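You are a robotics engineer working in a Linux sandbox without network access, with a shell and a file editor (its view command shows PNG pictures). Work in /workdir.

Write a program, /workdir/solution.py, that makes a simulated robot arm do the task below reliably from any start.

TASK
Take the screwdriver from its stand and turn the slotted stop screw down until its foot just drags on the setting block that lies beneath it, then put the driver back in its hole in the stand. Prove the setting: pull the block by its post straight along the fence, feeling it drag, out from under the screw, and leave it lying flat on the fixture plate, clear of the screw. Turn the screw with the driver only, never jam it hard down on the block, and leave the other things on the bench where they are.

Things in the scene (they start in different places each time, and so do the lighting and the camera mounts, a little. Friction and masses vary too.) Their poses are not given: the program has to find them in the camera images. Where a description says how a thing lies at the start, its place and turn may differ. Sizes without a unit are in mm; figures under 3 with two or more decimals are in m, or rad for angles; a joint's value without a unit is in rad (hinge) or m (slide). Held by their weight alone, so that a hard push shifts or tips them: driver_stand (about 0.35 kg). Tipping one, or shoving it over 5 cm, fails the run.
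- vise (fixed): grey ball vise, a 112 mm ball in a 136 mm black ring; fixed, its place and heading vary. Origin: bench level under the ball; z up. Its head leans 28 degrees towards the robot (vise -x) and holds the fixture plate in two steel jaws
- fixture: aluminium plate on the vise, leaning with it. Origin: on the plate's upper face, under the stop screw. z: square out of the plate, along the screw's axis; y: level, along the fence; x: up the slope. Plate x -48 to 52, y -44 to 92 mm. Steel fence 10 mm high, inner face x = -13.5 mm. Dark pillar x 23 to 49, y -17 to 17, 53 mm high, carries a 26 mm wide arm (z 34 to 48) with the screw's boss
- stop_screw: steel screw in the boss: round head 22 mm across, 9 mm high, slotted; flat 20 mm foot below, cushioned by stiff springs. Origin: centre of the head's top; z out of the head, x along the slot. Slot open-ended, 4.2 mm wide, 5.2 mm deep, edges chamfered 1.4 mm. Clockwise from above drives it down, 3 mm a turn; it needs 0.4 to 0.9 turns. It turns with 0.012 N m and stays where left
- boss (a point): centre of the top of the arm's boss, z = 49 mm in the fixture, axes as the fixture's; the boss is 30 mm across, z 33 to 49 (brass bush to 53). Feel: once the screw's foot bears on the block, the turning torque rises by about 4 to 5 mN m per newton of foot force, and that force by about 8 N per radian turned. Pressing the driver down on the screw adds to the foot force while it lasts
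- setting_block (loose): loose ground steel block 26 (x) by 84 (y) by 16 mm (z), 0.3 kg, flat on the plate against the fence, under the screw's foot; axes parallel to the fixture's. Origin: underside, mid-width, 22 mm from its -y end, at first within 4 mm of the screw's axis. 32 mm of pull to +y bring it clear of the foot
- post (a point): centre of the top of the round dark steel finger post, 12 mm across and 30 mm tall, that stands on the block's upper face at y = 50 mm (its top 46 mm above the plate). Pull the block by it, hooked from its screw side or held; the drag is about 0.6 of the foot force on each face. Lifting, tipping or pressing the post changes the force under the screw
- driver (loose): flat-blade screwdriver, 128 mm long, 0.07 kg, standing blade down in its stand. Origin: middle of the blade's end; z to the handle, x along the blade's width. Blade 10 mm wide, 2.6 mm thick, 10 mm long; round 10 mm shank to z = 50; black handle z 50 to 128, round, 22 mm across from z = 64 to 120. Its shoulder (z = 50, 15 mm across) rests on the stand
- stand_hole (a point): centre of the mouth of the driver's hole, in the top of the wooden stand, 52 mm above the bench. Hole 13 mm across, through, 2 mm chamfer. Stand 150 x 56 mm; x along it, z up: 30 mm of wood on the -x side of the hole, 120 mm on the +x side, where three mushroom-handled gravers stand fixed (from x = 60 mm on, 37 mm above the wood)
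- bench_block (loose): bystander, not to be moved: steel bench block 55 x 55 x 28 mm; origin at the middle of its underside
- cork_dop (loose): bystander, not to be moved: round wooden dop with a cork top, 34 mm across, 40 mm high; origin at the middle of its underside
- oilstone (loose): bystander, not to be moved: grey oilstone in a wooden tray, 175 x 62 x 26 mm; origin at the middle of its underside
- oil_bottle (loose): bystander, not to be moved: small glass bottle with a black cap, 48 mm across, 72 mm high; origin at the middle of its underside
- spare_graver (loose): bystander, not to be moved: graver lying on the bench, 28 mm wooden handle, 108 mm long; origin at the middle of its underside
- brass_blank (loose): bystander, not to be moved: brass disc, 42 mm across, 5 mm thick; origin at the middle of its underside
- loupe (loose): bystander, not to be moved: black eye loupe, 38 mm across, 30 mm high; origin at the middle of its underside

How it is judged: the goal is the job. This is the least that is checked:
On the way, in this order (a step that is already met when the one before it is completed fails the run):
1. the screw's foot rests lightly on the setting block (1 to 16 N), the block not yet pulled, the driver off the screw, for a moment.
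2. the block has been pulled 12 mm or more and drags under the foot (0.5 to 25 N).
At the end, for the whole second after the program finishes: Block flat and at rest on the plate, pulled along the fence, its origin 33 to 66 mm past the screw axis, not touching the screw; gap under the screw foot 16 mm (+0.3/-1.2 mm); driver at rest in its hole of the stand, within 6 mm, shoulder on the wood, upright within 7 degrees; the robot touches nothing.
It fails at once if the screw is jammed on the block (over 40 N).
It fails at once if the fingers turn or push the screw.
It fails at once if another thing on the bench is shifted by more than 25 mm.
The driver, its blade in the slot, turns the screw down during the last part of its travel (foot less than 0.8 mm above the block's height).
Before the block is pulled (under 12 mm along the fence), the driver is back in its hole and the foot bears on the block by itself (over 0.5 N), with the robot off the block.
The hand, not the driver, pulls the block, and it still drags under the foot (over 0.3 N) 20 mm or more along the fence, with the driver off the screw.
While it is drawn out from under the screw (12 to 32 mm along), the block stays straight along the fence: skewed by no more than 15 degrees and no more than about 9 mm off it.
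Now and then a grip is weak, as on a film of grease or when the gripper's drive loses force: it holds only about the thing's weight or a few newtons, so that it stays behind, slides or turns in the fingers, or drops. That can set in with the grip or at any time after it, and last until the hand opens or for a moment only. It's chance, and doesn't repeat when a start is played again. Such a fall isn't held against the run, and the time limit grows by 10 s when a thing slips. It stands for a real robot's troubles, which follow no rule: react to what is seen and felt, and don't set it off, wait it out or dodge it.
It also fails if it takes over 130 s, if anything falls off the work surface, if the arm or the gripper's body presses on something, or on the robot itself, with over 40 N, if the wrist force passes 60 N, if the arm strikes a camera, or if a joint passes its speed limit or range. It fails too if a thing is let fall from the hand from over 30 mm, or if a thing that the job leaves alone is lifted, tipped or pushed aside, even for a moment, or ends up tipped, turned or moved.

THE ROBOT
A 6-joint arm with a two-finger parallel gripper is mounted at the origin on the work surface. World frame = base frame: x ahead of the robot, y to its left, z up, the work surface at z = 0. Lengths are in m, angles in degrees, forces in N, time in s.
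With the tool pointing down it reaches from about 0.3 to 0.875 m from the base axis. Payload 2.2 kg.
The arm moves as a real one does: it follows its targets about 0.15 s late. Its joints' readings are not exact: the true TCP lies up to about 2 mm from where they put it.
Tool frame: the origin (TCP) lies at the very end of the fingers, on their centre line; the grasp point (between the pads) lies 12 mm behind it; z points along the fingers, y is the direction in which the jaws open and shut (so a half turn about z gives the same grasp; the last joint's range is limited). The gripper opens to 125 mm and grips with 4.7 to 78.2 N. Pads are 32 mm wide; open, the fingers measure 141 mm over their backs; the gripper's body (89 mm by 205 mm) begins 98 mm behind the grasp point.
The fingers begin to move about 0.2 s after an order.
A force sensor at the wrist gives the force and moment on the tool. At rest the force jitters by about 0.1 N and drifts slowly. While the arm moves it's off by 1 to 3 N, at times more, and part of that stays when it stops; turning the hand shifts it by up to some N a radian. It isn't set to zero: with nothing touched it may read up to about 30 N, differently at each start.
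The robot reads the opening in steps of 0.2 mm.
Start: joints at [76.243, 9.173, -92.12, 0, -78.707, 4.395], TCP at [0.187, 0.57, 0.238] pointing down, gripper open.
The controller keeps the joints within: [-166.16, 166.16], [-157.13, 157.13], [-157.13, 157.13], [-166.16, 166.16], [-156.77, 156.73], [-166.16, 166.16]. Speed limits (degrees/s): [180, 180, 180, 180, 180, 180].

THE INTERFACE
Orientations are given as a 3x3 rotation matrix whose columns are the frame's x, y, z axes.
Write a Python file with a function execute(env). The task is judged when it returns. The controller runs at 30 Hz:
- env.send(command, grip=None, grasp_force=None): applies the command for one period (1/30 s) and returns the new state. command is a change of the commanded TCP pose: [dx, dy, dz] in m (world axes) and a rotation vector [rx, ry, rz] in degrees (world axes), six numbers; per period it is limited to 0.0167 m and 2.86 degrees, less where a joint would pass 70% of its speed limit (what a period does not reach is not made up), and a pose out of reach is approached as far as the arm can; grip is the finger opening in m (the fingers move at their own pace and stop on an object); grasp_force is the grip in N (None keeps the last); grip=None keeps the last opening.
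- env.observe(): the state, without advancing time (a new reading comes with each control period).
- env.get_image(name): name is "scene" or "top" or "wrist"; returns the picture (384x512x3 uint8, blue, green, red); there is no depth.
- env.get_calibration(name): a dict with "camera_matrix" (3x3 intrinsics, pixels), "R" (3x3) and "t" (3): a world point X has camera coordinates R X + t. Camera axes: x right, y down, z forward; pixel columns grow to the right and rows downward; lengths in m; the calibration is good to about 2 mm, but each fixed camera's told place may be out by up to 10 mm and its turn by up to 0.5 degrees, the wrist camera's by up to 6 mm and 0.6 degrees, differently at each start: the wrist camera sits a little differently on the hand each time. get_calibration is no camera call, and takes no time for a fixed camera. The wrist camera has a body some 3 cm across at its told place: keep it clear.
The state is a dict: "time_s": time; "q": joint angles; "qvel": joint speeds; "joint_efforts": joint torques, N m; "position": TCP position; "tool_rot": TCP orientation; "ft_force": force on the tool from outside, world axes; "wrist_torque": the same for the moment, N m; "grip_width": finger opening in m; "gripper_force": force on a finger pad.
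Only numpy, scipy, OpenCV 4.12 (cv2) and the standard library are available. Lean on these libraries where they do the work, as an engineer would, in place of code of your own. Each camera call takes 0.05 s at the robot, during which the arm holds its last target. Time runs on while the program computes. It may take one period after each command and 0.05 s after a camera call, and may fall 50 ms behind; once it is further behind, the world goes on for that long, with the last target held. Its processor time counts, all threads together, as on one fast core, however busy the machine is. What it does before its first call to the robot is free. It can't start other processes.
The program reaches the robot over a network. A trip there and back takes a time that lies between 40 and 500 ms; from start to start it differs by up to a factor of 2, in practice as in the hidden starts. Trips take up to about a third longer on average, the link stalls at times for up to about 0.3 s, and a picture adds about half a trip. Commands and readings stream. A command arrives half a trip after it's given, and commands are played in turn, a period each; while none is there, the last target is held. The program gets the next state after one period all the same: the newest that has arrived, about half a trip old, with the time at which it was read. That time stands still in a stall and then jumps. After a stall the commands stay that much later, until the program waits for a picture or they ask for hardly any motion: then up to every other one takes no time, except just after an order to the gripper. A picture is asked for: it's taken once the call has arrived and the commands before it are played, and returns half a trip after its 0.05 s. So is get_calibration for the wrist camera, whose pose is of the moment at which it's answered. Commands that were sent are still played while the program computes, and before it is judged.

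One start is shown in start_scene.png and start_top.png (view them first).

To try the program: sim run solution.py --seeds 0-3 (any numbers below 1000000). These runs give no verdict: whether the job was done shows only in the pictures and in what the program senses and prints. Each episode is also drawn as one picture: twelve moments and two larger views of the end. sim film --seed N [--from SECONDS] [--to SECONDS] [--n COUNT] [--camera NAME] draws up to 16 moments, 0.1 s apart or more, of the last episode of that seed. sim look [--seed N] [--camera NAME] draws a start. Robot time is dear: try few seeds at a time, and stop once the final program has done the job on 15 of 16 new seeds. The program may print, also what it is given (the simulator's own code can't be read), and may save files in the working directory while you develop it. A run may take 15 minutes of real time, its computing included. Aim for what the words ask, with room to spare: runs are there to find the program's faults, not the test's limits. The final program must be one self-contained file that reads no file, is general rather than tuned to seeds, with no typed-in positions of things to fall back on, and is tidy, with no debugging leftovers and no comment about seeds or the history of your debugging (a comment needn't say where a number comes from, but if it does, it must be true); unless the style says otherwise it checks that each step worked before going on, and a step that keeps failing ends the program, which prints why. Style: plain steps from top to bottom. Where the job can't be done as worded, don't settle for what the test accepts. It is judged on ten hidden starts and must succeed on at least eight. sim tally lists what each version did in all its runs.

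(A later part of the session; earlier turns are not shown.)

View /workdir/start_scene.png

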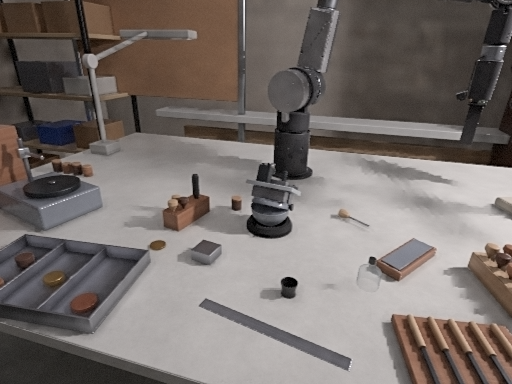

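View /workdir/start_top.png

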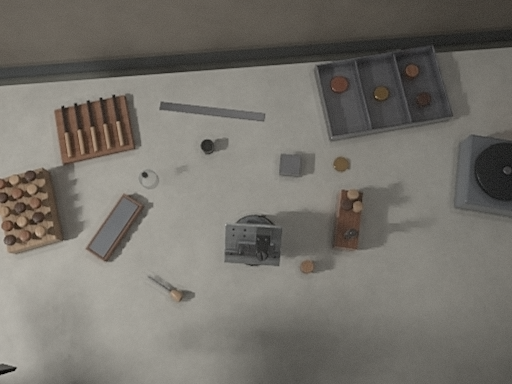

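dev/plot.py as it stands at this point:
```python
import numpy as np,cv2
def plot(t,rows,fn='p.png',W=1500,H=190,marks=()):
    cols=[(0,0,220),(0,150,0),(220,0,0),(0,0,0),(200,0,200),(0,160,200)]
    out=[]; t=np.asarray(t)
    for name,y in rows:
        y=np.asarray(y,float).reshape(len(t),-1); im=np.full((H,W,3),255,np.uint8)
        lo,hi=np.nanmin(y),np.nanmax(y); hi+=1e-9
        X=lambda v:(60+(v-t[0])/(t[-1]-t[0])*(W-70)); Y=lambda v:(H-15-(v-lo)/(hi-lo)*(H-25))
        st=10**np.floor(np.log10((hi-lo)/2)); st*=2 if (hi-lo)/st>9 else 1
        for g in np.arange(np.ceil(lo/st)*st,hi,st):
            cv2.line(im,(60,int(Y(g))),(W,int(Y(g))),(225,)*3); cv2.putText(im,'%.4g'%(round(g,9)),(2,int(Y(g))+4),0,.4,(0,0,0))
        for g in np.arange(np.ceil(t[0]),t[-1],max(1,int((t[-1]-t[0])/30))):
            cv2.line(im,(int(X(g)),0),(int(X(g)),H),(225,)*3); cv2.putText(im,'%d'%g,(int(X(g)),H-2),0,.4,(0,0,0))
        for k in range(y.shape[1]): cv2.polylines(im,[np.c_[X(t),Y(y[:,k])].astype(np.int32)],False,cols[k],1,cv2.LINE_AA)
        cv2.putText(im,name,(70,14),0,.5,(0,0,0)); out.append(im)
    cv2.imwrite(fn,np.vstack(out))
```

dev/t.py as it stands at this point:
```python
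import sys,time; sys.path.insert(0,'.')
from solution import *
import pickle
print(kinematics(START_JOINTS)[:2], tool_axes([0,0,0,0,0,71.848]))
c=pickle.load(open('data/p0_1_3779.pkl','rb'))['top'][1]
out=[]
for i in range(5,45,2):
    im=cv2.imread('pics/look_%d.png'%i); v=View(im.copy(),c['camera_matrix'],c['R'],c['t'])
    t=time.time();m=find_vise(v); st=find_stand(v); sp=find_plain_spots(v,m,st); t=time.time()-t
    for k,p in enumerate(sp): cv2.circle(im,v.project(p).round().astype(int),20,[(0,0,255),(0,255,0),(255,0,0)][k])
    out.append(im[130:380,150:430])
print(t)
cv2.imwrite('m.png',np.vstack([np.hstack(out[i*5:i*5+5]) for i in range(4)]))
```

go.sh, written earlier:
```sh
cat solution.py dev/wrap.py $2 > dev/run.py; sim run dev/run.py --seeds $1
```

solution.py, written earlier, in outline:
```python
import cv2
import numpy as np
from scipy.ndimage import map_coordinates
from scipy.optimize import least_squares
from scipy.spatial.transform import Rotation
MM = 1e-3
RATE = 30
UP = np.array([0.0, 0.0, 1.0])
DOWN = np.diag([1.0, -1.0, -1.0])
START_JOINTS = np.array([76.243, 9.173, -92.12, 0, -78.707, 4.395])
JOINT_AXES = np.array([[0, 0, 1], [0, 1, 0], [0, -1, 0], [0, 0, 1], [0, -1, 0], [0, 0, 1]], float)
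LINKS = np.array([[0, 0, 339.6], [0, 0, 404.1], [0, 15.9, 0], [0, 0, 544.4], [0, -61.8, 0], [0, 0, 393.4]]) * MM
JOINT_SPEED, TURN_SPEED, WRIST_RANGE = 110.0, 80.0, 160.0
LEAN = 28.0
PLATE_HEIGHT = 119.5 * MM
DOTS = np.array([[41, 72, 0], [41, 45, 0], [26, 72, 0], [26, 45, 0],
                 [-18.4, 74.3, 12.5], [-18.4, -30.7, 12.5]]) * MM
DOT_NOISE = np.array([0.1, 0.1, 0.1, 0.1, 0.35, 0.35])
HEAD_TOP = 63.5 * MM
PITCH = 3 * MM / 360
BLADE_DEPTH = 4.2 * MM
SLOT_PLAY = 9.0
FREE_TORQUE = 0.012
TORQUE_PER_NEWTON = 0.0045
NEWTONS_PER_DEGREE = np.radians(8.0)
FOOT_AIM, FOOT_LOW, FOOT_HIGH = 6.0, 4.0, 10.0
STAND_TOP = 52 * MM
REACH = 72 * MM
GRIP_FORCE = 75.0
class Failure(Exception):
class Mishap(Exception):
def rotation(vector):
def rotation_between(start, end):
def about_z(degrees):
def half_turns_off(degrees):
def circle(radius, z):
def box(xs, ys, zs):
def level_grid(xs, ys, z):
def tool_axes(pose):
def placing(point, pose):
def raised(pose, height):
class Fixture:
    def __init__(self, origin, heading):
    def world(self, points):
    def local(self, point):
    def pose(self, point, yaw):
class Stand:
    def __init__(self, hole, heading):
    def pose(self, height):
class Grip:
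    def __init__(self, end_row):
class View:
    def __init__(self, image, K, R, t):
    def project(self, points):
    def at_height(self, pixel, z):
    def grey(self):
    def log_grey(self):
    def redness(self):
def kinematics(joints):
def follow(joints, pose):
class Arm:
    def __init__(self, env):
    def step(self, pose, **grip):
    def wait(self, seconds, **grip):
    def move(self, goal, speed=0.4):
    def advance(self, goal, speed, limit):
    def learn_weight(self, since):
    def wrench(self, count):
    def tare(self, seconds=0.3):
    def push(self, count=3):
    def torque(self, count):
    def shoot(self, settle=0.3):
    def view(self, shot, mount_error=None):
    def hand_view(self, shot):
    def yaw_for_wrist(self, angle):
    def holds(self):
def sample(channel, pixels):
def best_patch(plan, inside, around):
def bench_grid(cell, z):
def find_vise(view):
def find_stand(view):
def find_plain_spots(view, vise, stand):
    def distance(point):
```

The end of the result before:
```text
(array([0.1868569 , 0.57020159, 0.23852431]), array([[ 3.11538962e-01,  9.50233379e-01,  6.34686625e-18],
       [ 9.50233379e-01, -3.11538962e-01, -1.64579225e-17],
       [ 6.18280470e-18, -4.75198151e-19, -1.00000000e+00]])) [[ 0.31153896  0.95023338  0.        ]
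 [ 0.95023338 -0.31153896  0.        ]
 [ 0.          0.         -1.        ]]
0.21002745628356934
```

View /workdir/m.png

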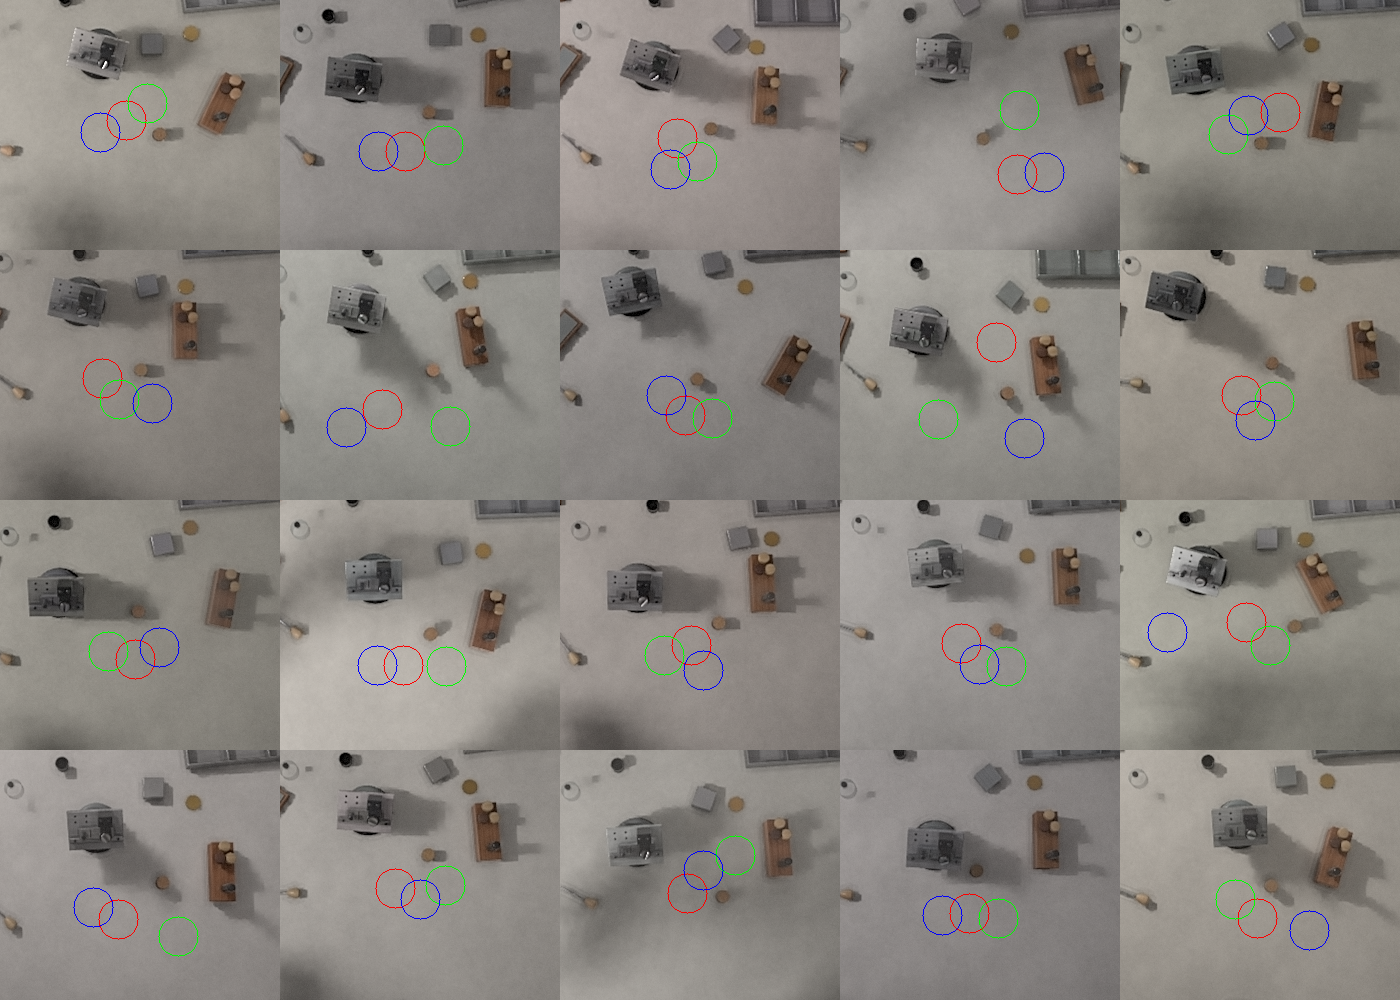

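```bash
cd /workdir; sh go.sh 0-1
```

```text
seed 0: ran (76.57 s, 0.49 s of it while the program computed)
  peaks (forces smoothed over 0.04 s; joint_speed as a share of its limit): {'wrist_N': 19.34, 'joint_speed': 0.55}
  printed:
    5.8 dots [0, 1, 2, 3, 4, 5] [  17.1328  -19.7055 -129.5516  -20.2629  -47.9857  -99.9064]
    8.3 dots [0, 1, 2, 3, 4, 5] [  17.1629  -19.7063 -129.5832  -20.287   -47.9828   -0.0107]
    10.8 dots [0, 1, 2, 3, 4, 5] [  17.1613  -19.7053 -129.5839  -20.2865  -47.9837  114.9853]
    10.8 fixture [0.6037 0.0128 0.1199] -16.2794 [ 3.1373  4.6203 -0.7051] [-0.1043 -0.5962 -0.1637]
    13.3 handle [ 0.4584 -0.2661  0.052 ]
    14.2 handle [ 0.4588 -0.2657  0.052 ]
    16.9 gripped 275.07 0.0209 74.9985
    19.5 tip [ 0.465 -0.04   0.   ] 0.9913 [241.25   204.9167] 84 275.07 [ 0.7585  0.0226 72.    ]
    21.0 row 0.0
    21.0 slot -13.4297 0.9252
    25.3 head 63.4275
    28.4 in 0 [ 0.1879 -0.1568 -0.6165 -0.0078  0.0136  0.0017] [ -0.292   -0.693  132.9336] -26.1074
    34.6 feel 0.0205 0.0089 [ 0.3283  0.7526 -0.5725 -0.2332 -0.1923  0.0016]
    34.6 foot -0.0771 130.5246
    39.0 row 0.0
    39.0 slot -5.826 0.9819
    39.0 stroke 180.4235 8.0272 False
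    43.5 in 0 [ 0.0492 -0.0459 -0.1022  0.0106 -0.0005  0.0047] [ -0.1267  -0.7733 130.056 ] -33.6987
    47.1 feel 0.0369 0.0075 [ 0.5547 -0.291  -0.1892  0.0437  0.1485 -0.0012]
    47.1 foot 3.8753 22.0343
    50.0 feel 0.0397 0.0043 [ 1.3487 -0.7423 -0.2045  0.1818  0.4004  0.0021]
    50.0 foot 5.1862 37.2852
    51.6 row 0.0
    51.6 slot -71.8346 0.8985
    51.6 stroke 70.8173 4.8086 True
    58.7 seat -49.615 [-0.2851 -0.0464 -1.5304  0.0254 -0.0741 -0.0111]
    61.3 handle [ 0.4572 -0.2649  0.052 ]
    log 3779
seed 1: ran (61.69 s, 0.39 s of it while the program computed)
  peaks (forces smoothed over 0.04 s; joint_speed as a share of its limit): {'wrist_N': 17.77, 'joint_speed': 0.57}
  printed:
    6.0 dots [0, 1, 2, 3, 4, 5] [  24.4527  -35.1924 -138.0214   -5.4587  -49.6012 -134.6553]
    8.9 dots [0, 1, 2, 3, 4, 5] [  24.4296  -35.1942 -138.0229   -5.4265  -49.5894   -0.0136]
    11.7 dots [0, 1, 2, 3, 4, 5] [  24.4334  -35.2075 -138.0238   -5.4134  -49.5898  114.9976]
    11.7 fixture [0.5207 0.1473 0.1201] 15.9616 [-2.4737  3.2319  1.194 ] [-0.2429 -0.3921  0.0803]
    14.6 handle [ 0.4372 -0.2804  0.052 ]
    15.6 handle [ 0.4384 -0.2808  0.052 ]
    18.4 gripped 276.0413 0.0209 74.9988
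    21.2 tip [0.36 0.   0.  ] 0.9911 [236.25   206.0833] 168 276.0413 [-1.2445 -0.2921 72.    ]
    22.8 row 0.0
    22.8 slot -59.3868 0.9239
    27.3 head 64.2375
    30.6 in 0 [ 0.2144  0.1514  0.0642 -0.0163  0.0023 -0.0013] [ -0.1276   1.2687 132.4717] -97.7562
    40.8 row 0.0
    40.8 slot 57.2358 0.9419
    40.8 stroke 251.6336 8.2563 False
    44.9 in 0 [-0.0931  0.0619 -0.0643  0.0048 -0.0015 -0.0037] [  1.0846   0.6645 130.4336] -34.5592
    50.0 feel 0.0378 0.013 [-0.5378 -2.2459 -0.235   0.6422 -0.1856 -0.0019]
    50.0 foot 2.8236 85.0124
    53.2 feel 0.0343 0.0022 [-2.2572 -3.8468 -0.1959  1.1916 -0.7084  0.0001]
    53.2 foot 4.4704 107.7942
    56.1 row 0.0
    56.1 slot -73.2228 0.9604
    56.1 stroke 142.749 12.2903 True
    Stopped: the driver missed its hole.
    log 1101
seed 0 drawn, picture: /workdir/pics/film_9_0.png
seed 1 drawn, picture: /workdir/pics/film_9_1.png
2 run
```

```bash
cd /workdir; cat > dev/show.py <<'E'
import sys; sys.path.insert(0,'.')
from solution import *
import pickle
from plot import plot
from scipy.ndimage import uniform_filter1d as uf
key,t0,t1=sys.argv[1],float(sys.argv[2]),float(sys.argv[3])
D=pickle.load(open('data/r_%s.pkl'%key,'rb'))
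S=[s[0] for s in D['steps']]; g=lambda k:np.array([s[k] for s in S]); R=g('tool_rot'); t=g('time_s')
W=np.c_[np.einsum('nji,nj->ni',R,g('ft_force')),np.einsum('nji,nj->ni',R,g('wrist_torque'))]+R[:,2,:2]@D['model']
fx=[a for _,a in D['notes'] if a[0]=='fixture'][0]; F=Fixture(fx[1],fx[2])
C=np.cumsum([s[1][:3] for s in D['steps']],0)+kinematics(START_JOINTS)[0]
P=g('position'); k=(t>t0)&(t<t1); W-=W[k][:8].mean(0)
if len(sys.argv)<6: P=F.local(P); C=F.local(C)
else: P=P-C[k][0]; C=C-C[k][0]
P=P*1000;C=C*1000
plot(t[k],[('q6',g('q')[k,5]),('x',np.c_[P[k,0],C[k,0]]),('y',np.c_[P[k,1],C[k,1]]),('z',np.c_[P[k,2],C[k,2]]),('f',W[k,:3]),('m',W[k,3:5]),('-mz',-np.c_[W[k,5],uf(W[k,5],9)]),('gf',g('gripper_force')[k])],fn=sys.argv[4],H=150)
E
python3 dev/show.py 1101 29.5 54 p.png; python3 dev/show.py 3779 65.5 74.5 m.png;  python3 dev/show.py 1101 59.5 64 n.png w
```

View /workdir/p.png

View /workdir/m.png

View /workdir/n.png

View /workdir/pics/film_9_0.png

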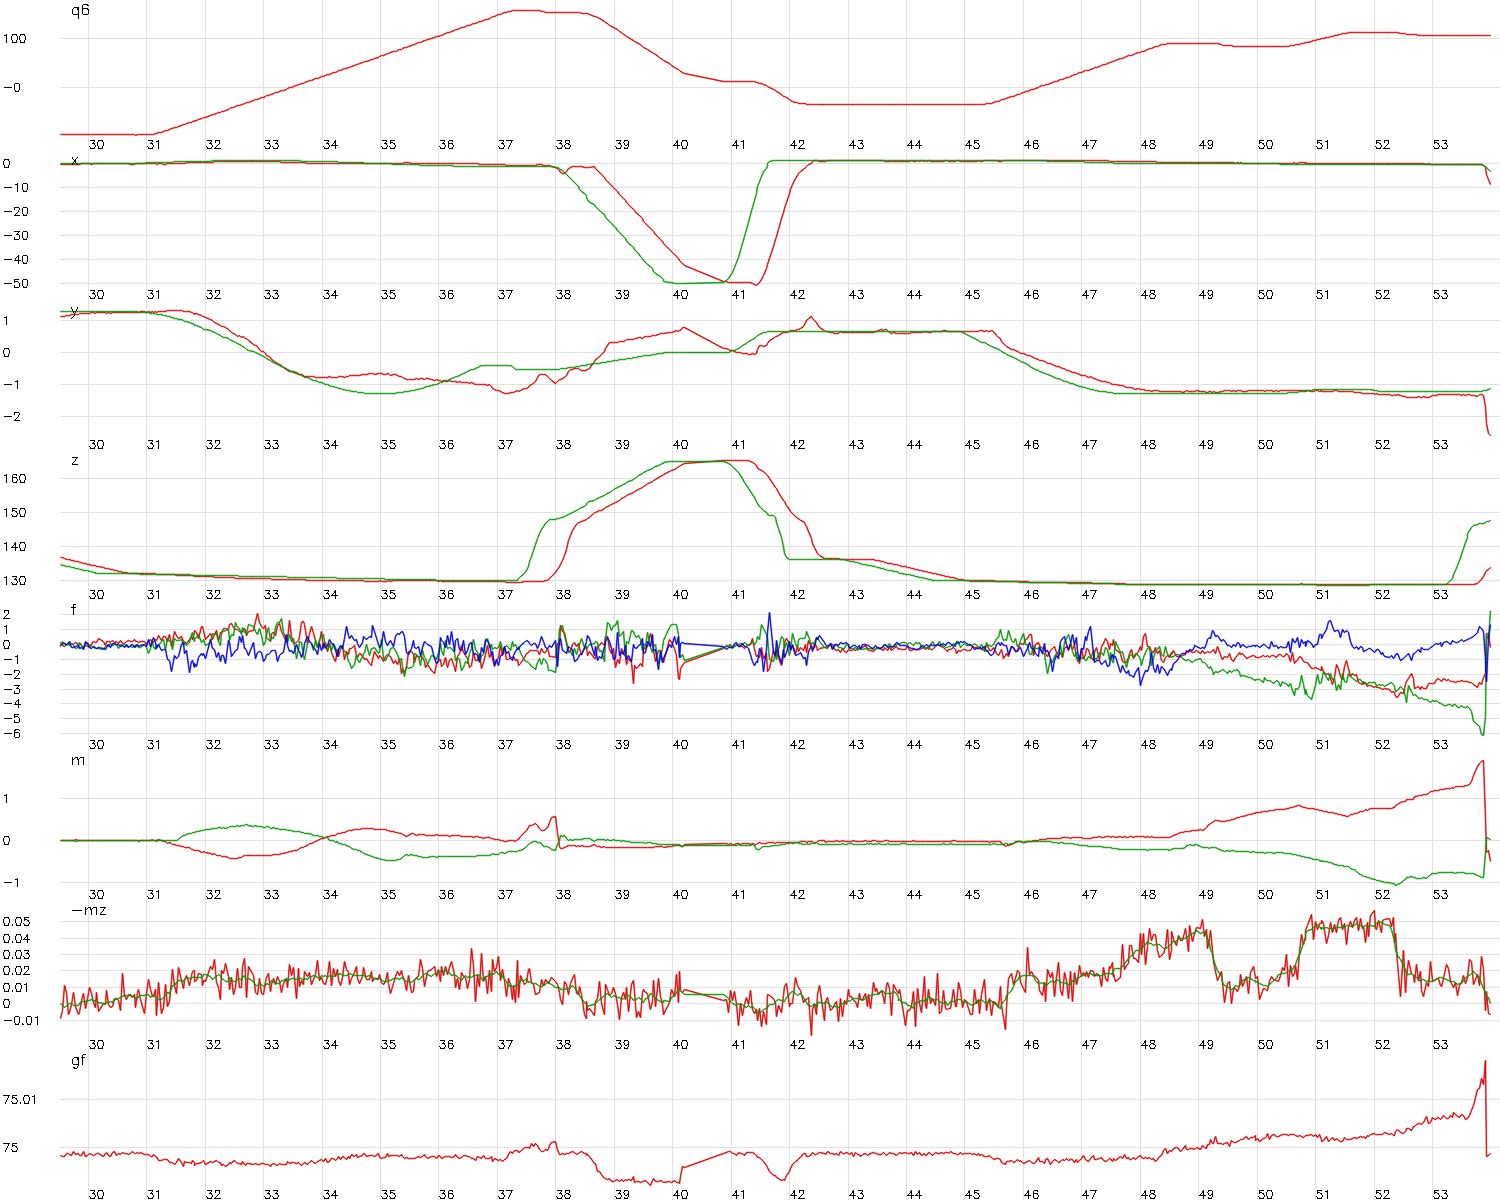

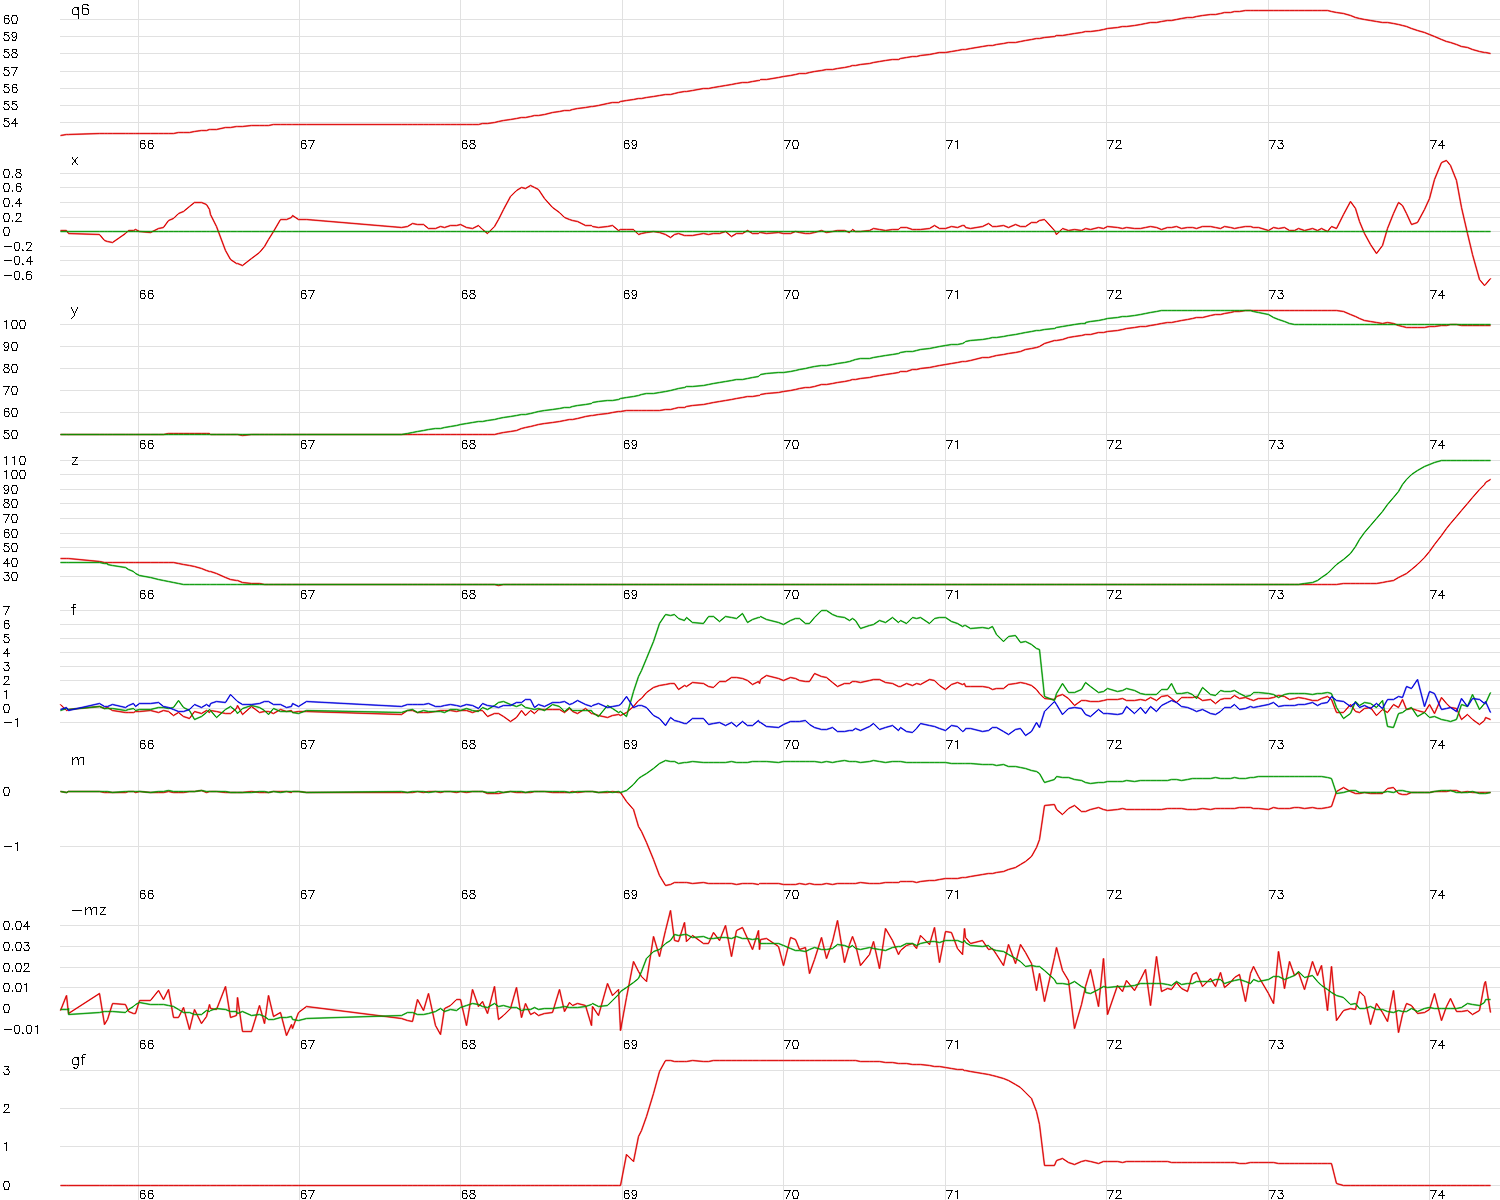

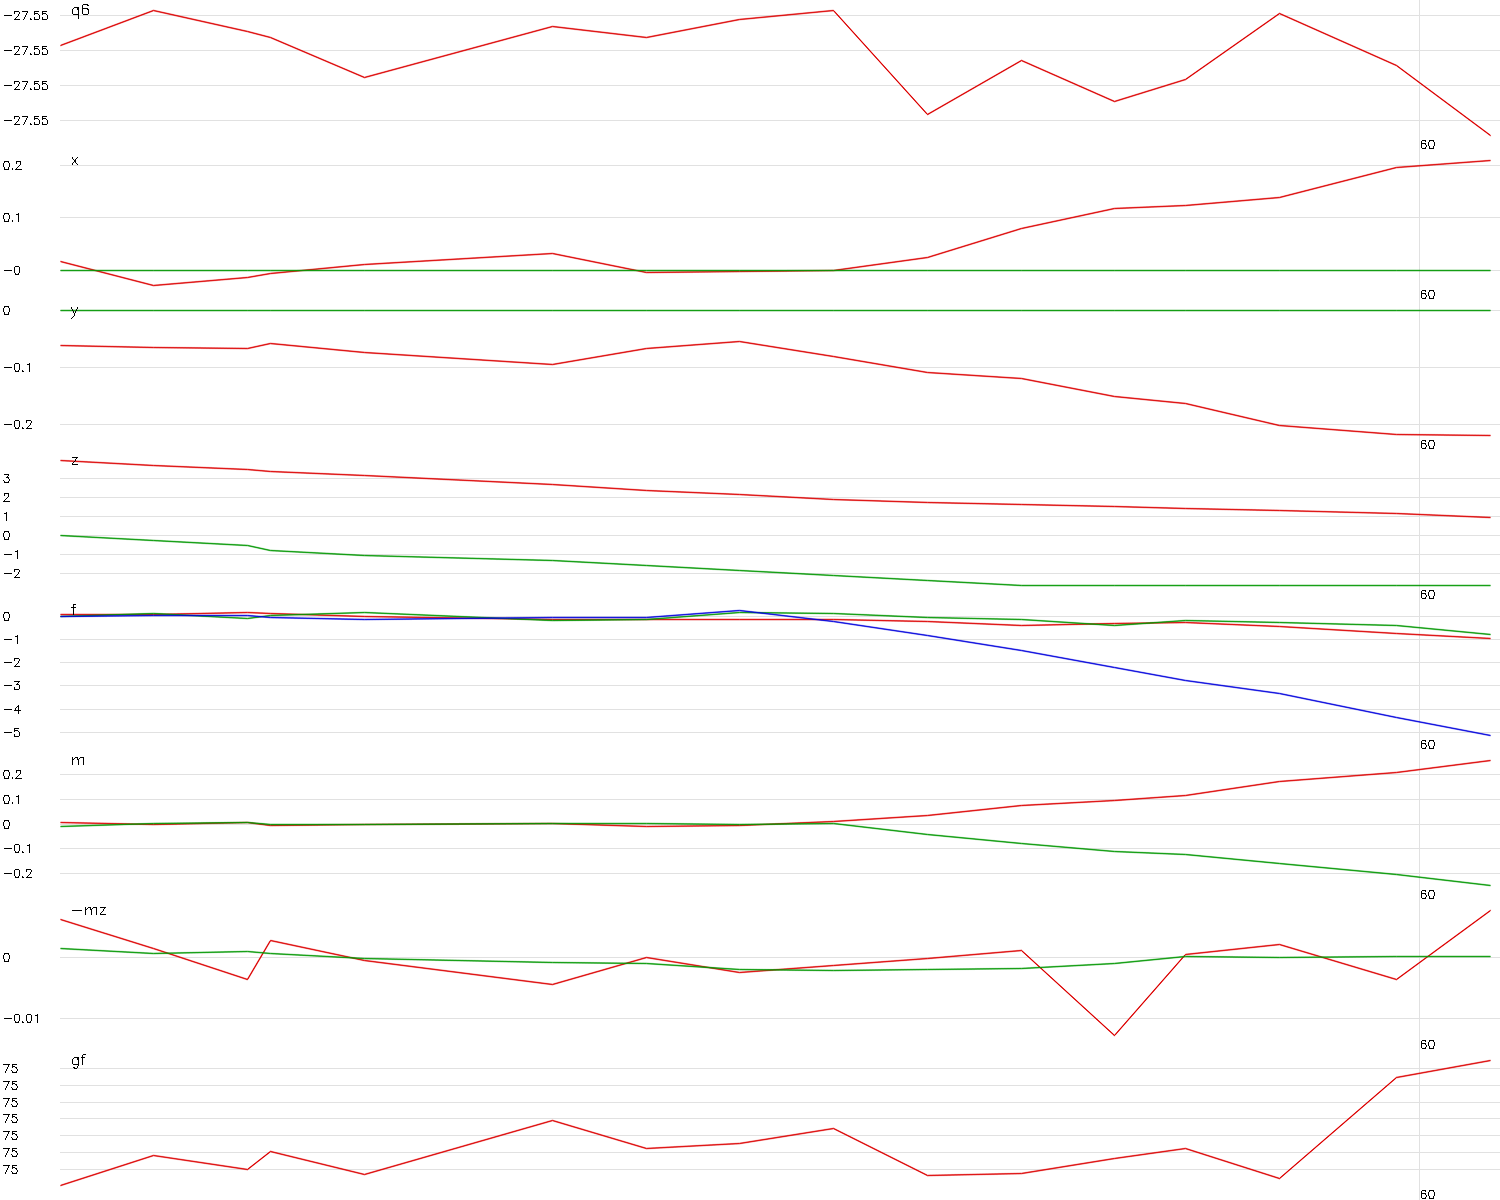

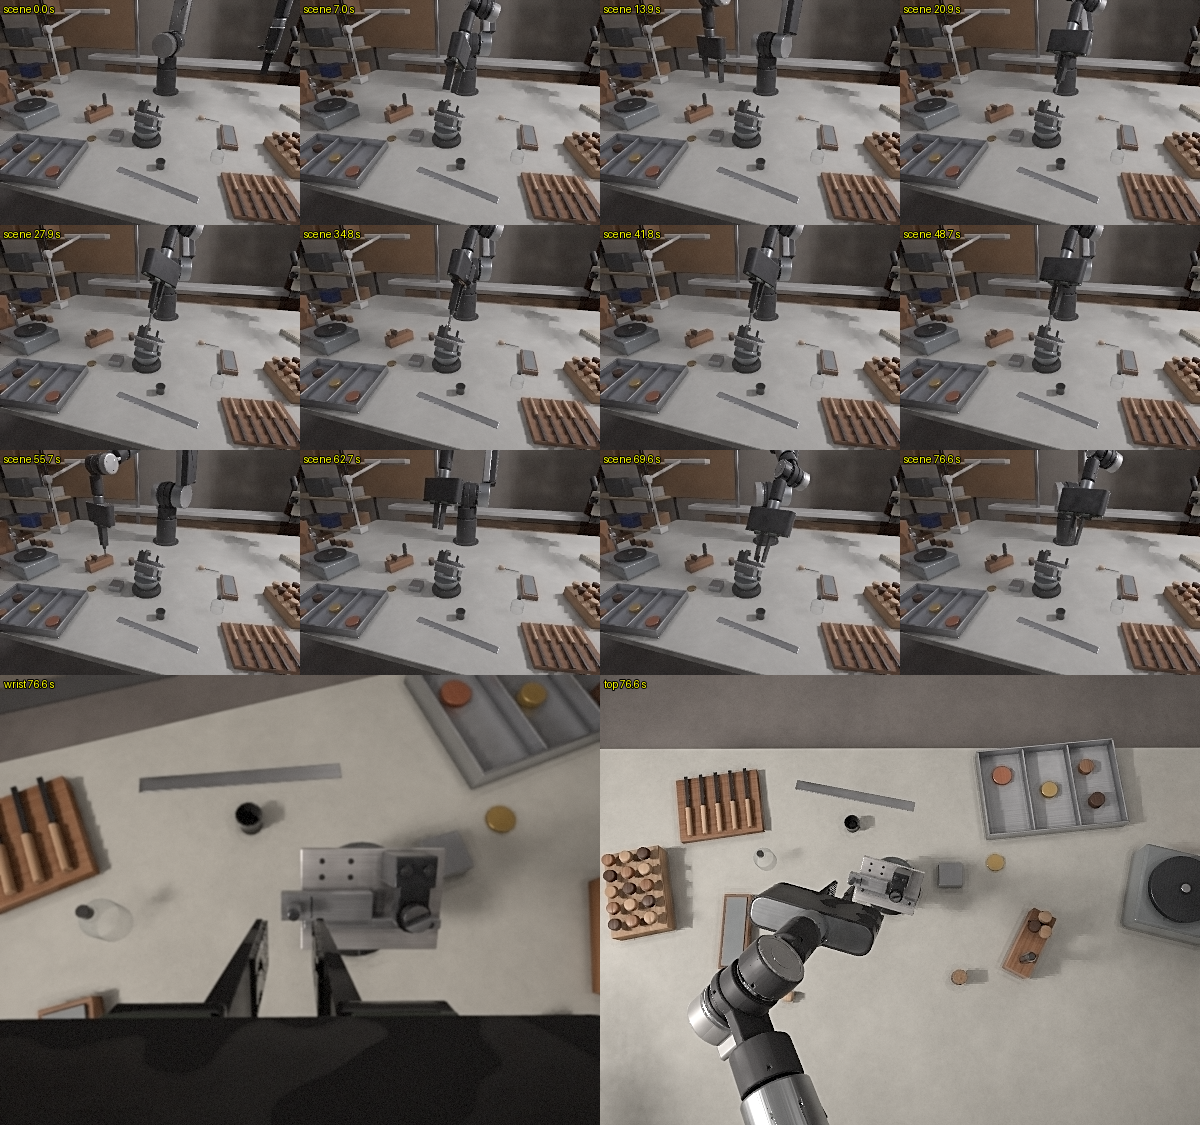

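```bash
cd /workdir; cat > dev/ld.py <<'E'
import sys; sys.path.insert(0,'.')
import solution
from solution import *
import pickle
np.set_printoptions(precision=3, suppress=True, linewidth=170)
solution.note=lambda *a:None
def load(key):
    D=pickle.load(open('data/r_%s.pkl'%key,'rb'))
    class E:
        def observe(s): return D['steps'][0][0]
        def get_calibration(s,n): return D['cal_wrist']
    arm=Arm(E()); arm.mount_error=D['mount']
    fx=[a for _,a in D['notes'] if a[0]=='fixture'][0]
    return D,arm,Fixture(fx[1],fx[2]),[(p[1],p[2]['tool_rot'],p[2]['position']) for p in D['pics']]
E
cat > dev/t.py <<'E'
from ld import *
out=[]
for key in (3779,1101):
    D,arm,F,sh=load(key)
    for i,p in enumerate(D['pics']):
        if p[0]=='wrist' and p[2]['grip_width']<.025:
            h=arm.hand_view(sh[i]); sm=cv2.GaussianBlur(h.grey(),(0,0),.7); r=[]
            for y in (-7.5,7.5):
                line=h.project(np.linspace([8,y,-30],[8,y,140],400)*MM); rows=np.arange(line[-1,1],line[0,1],.1); cols=np.interp(rows,line[::-1,1],line[::-1,0])
                pr=sample(sm,np.c_[cols,rows]); r.append(rows[10+np.argmin(pr[20:]-pr[:-20])])
            print(key,p[2]['time_s'],np.round(r,1),h.project(np.array([8,0,8])*MM),find_handle_end(h),h.project(np.array([-7,0,-56])*MM))
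            im=cv2.resize(p[1],None,fx=5,fy=5,interpolation=cv2.INTER_CUBIC)
            for rr,z in((11,64),(11,120),(7,128),(7.5,50),(5,10)): cv2.polylines(im,[((h.project(circle(rr*MM,REACH-z*MM))*5+2)*16).astype(np.int32)],True,(0,0,255),1,cv2.LINE_AA,4)
            out.append(im[950:1500,1030:1380])
cv2.imwrite('m.png',np.vstack([np.hstack(out[:5]),np.hstack(out[5:10])]))
E
python3 dev/t.py
```

View /workdir/m.png

```text
3779 16.8667 [215.  200.9] [239.939 216.816] 275.0656232009609 [237.817 276.689]
3779 19.4667 [216.9 216.9] [239.939 216.816] 275.0656232009609 [237.817 276.689]
3779 20.975 [217.  216.9] [239.939 216.816] 275.0656232009609 [237.817 276.689]
3779 38.9917 [186.9 186.9] [239.939 216.816] 275.0656232009609 [237.817 276.689]
3779 51.5833 [191. 191.] [239.939 216.816] 275.0656232009609 [237.817 276.689]
1101 18.35 [221. 219.] [233.572 215.464] 276.02080331709044 [228.524 273.935]
1101 21.1583 [216. 218.] [233.572 215.464] 276.02080331709044 [228.524 273.935]
1101 22.7917 [225.1 219. ] [233.572 215.464] 276.02080331709044 [228.524 273.935]
1101 40.8417 [186.1 186. ] [233.572 215.464] 276.02080331709044 [228.524 273.935]
1101 56.1167 [186. 186.] [233.572 215.464] 276.02080331709044 [228.524 273.935]
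```

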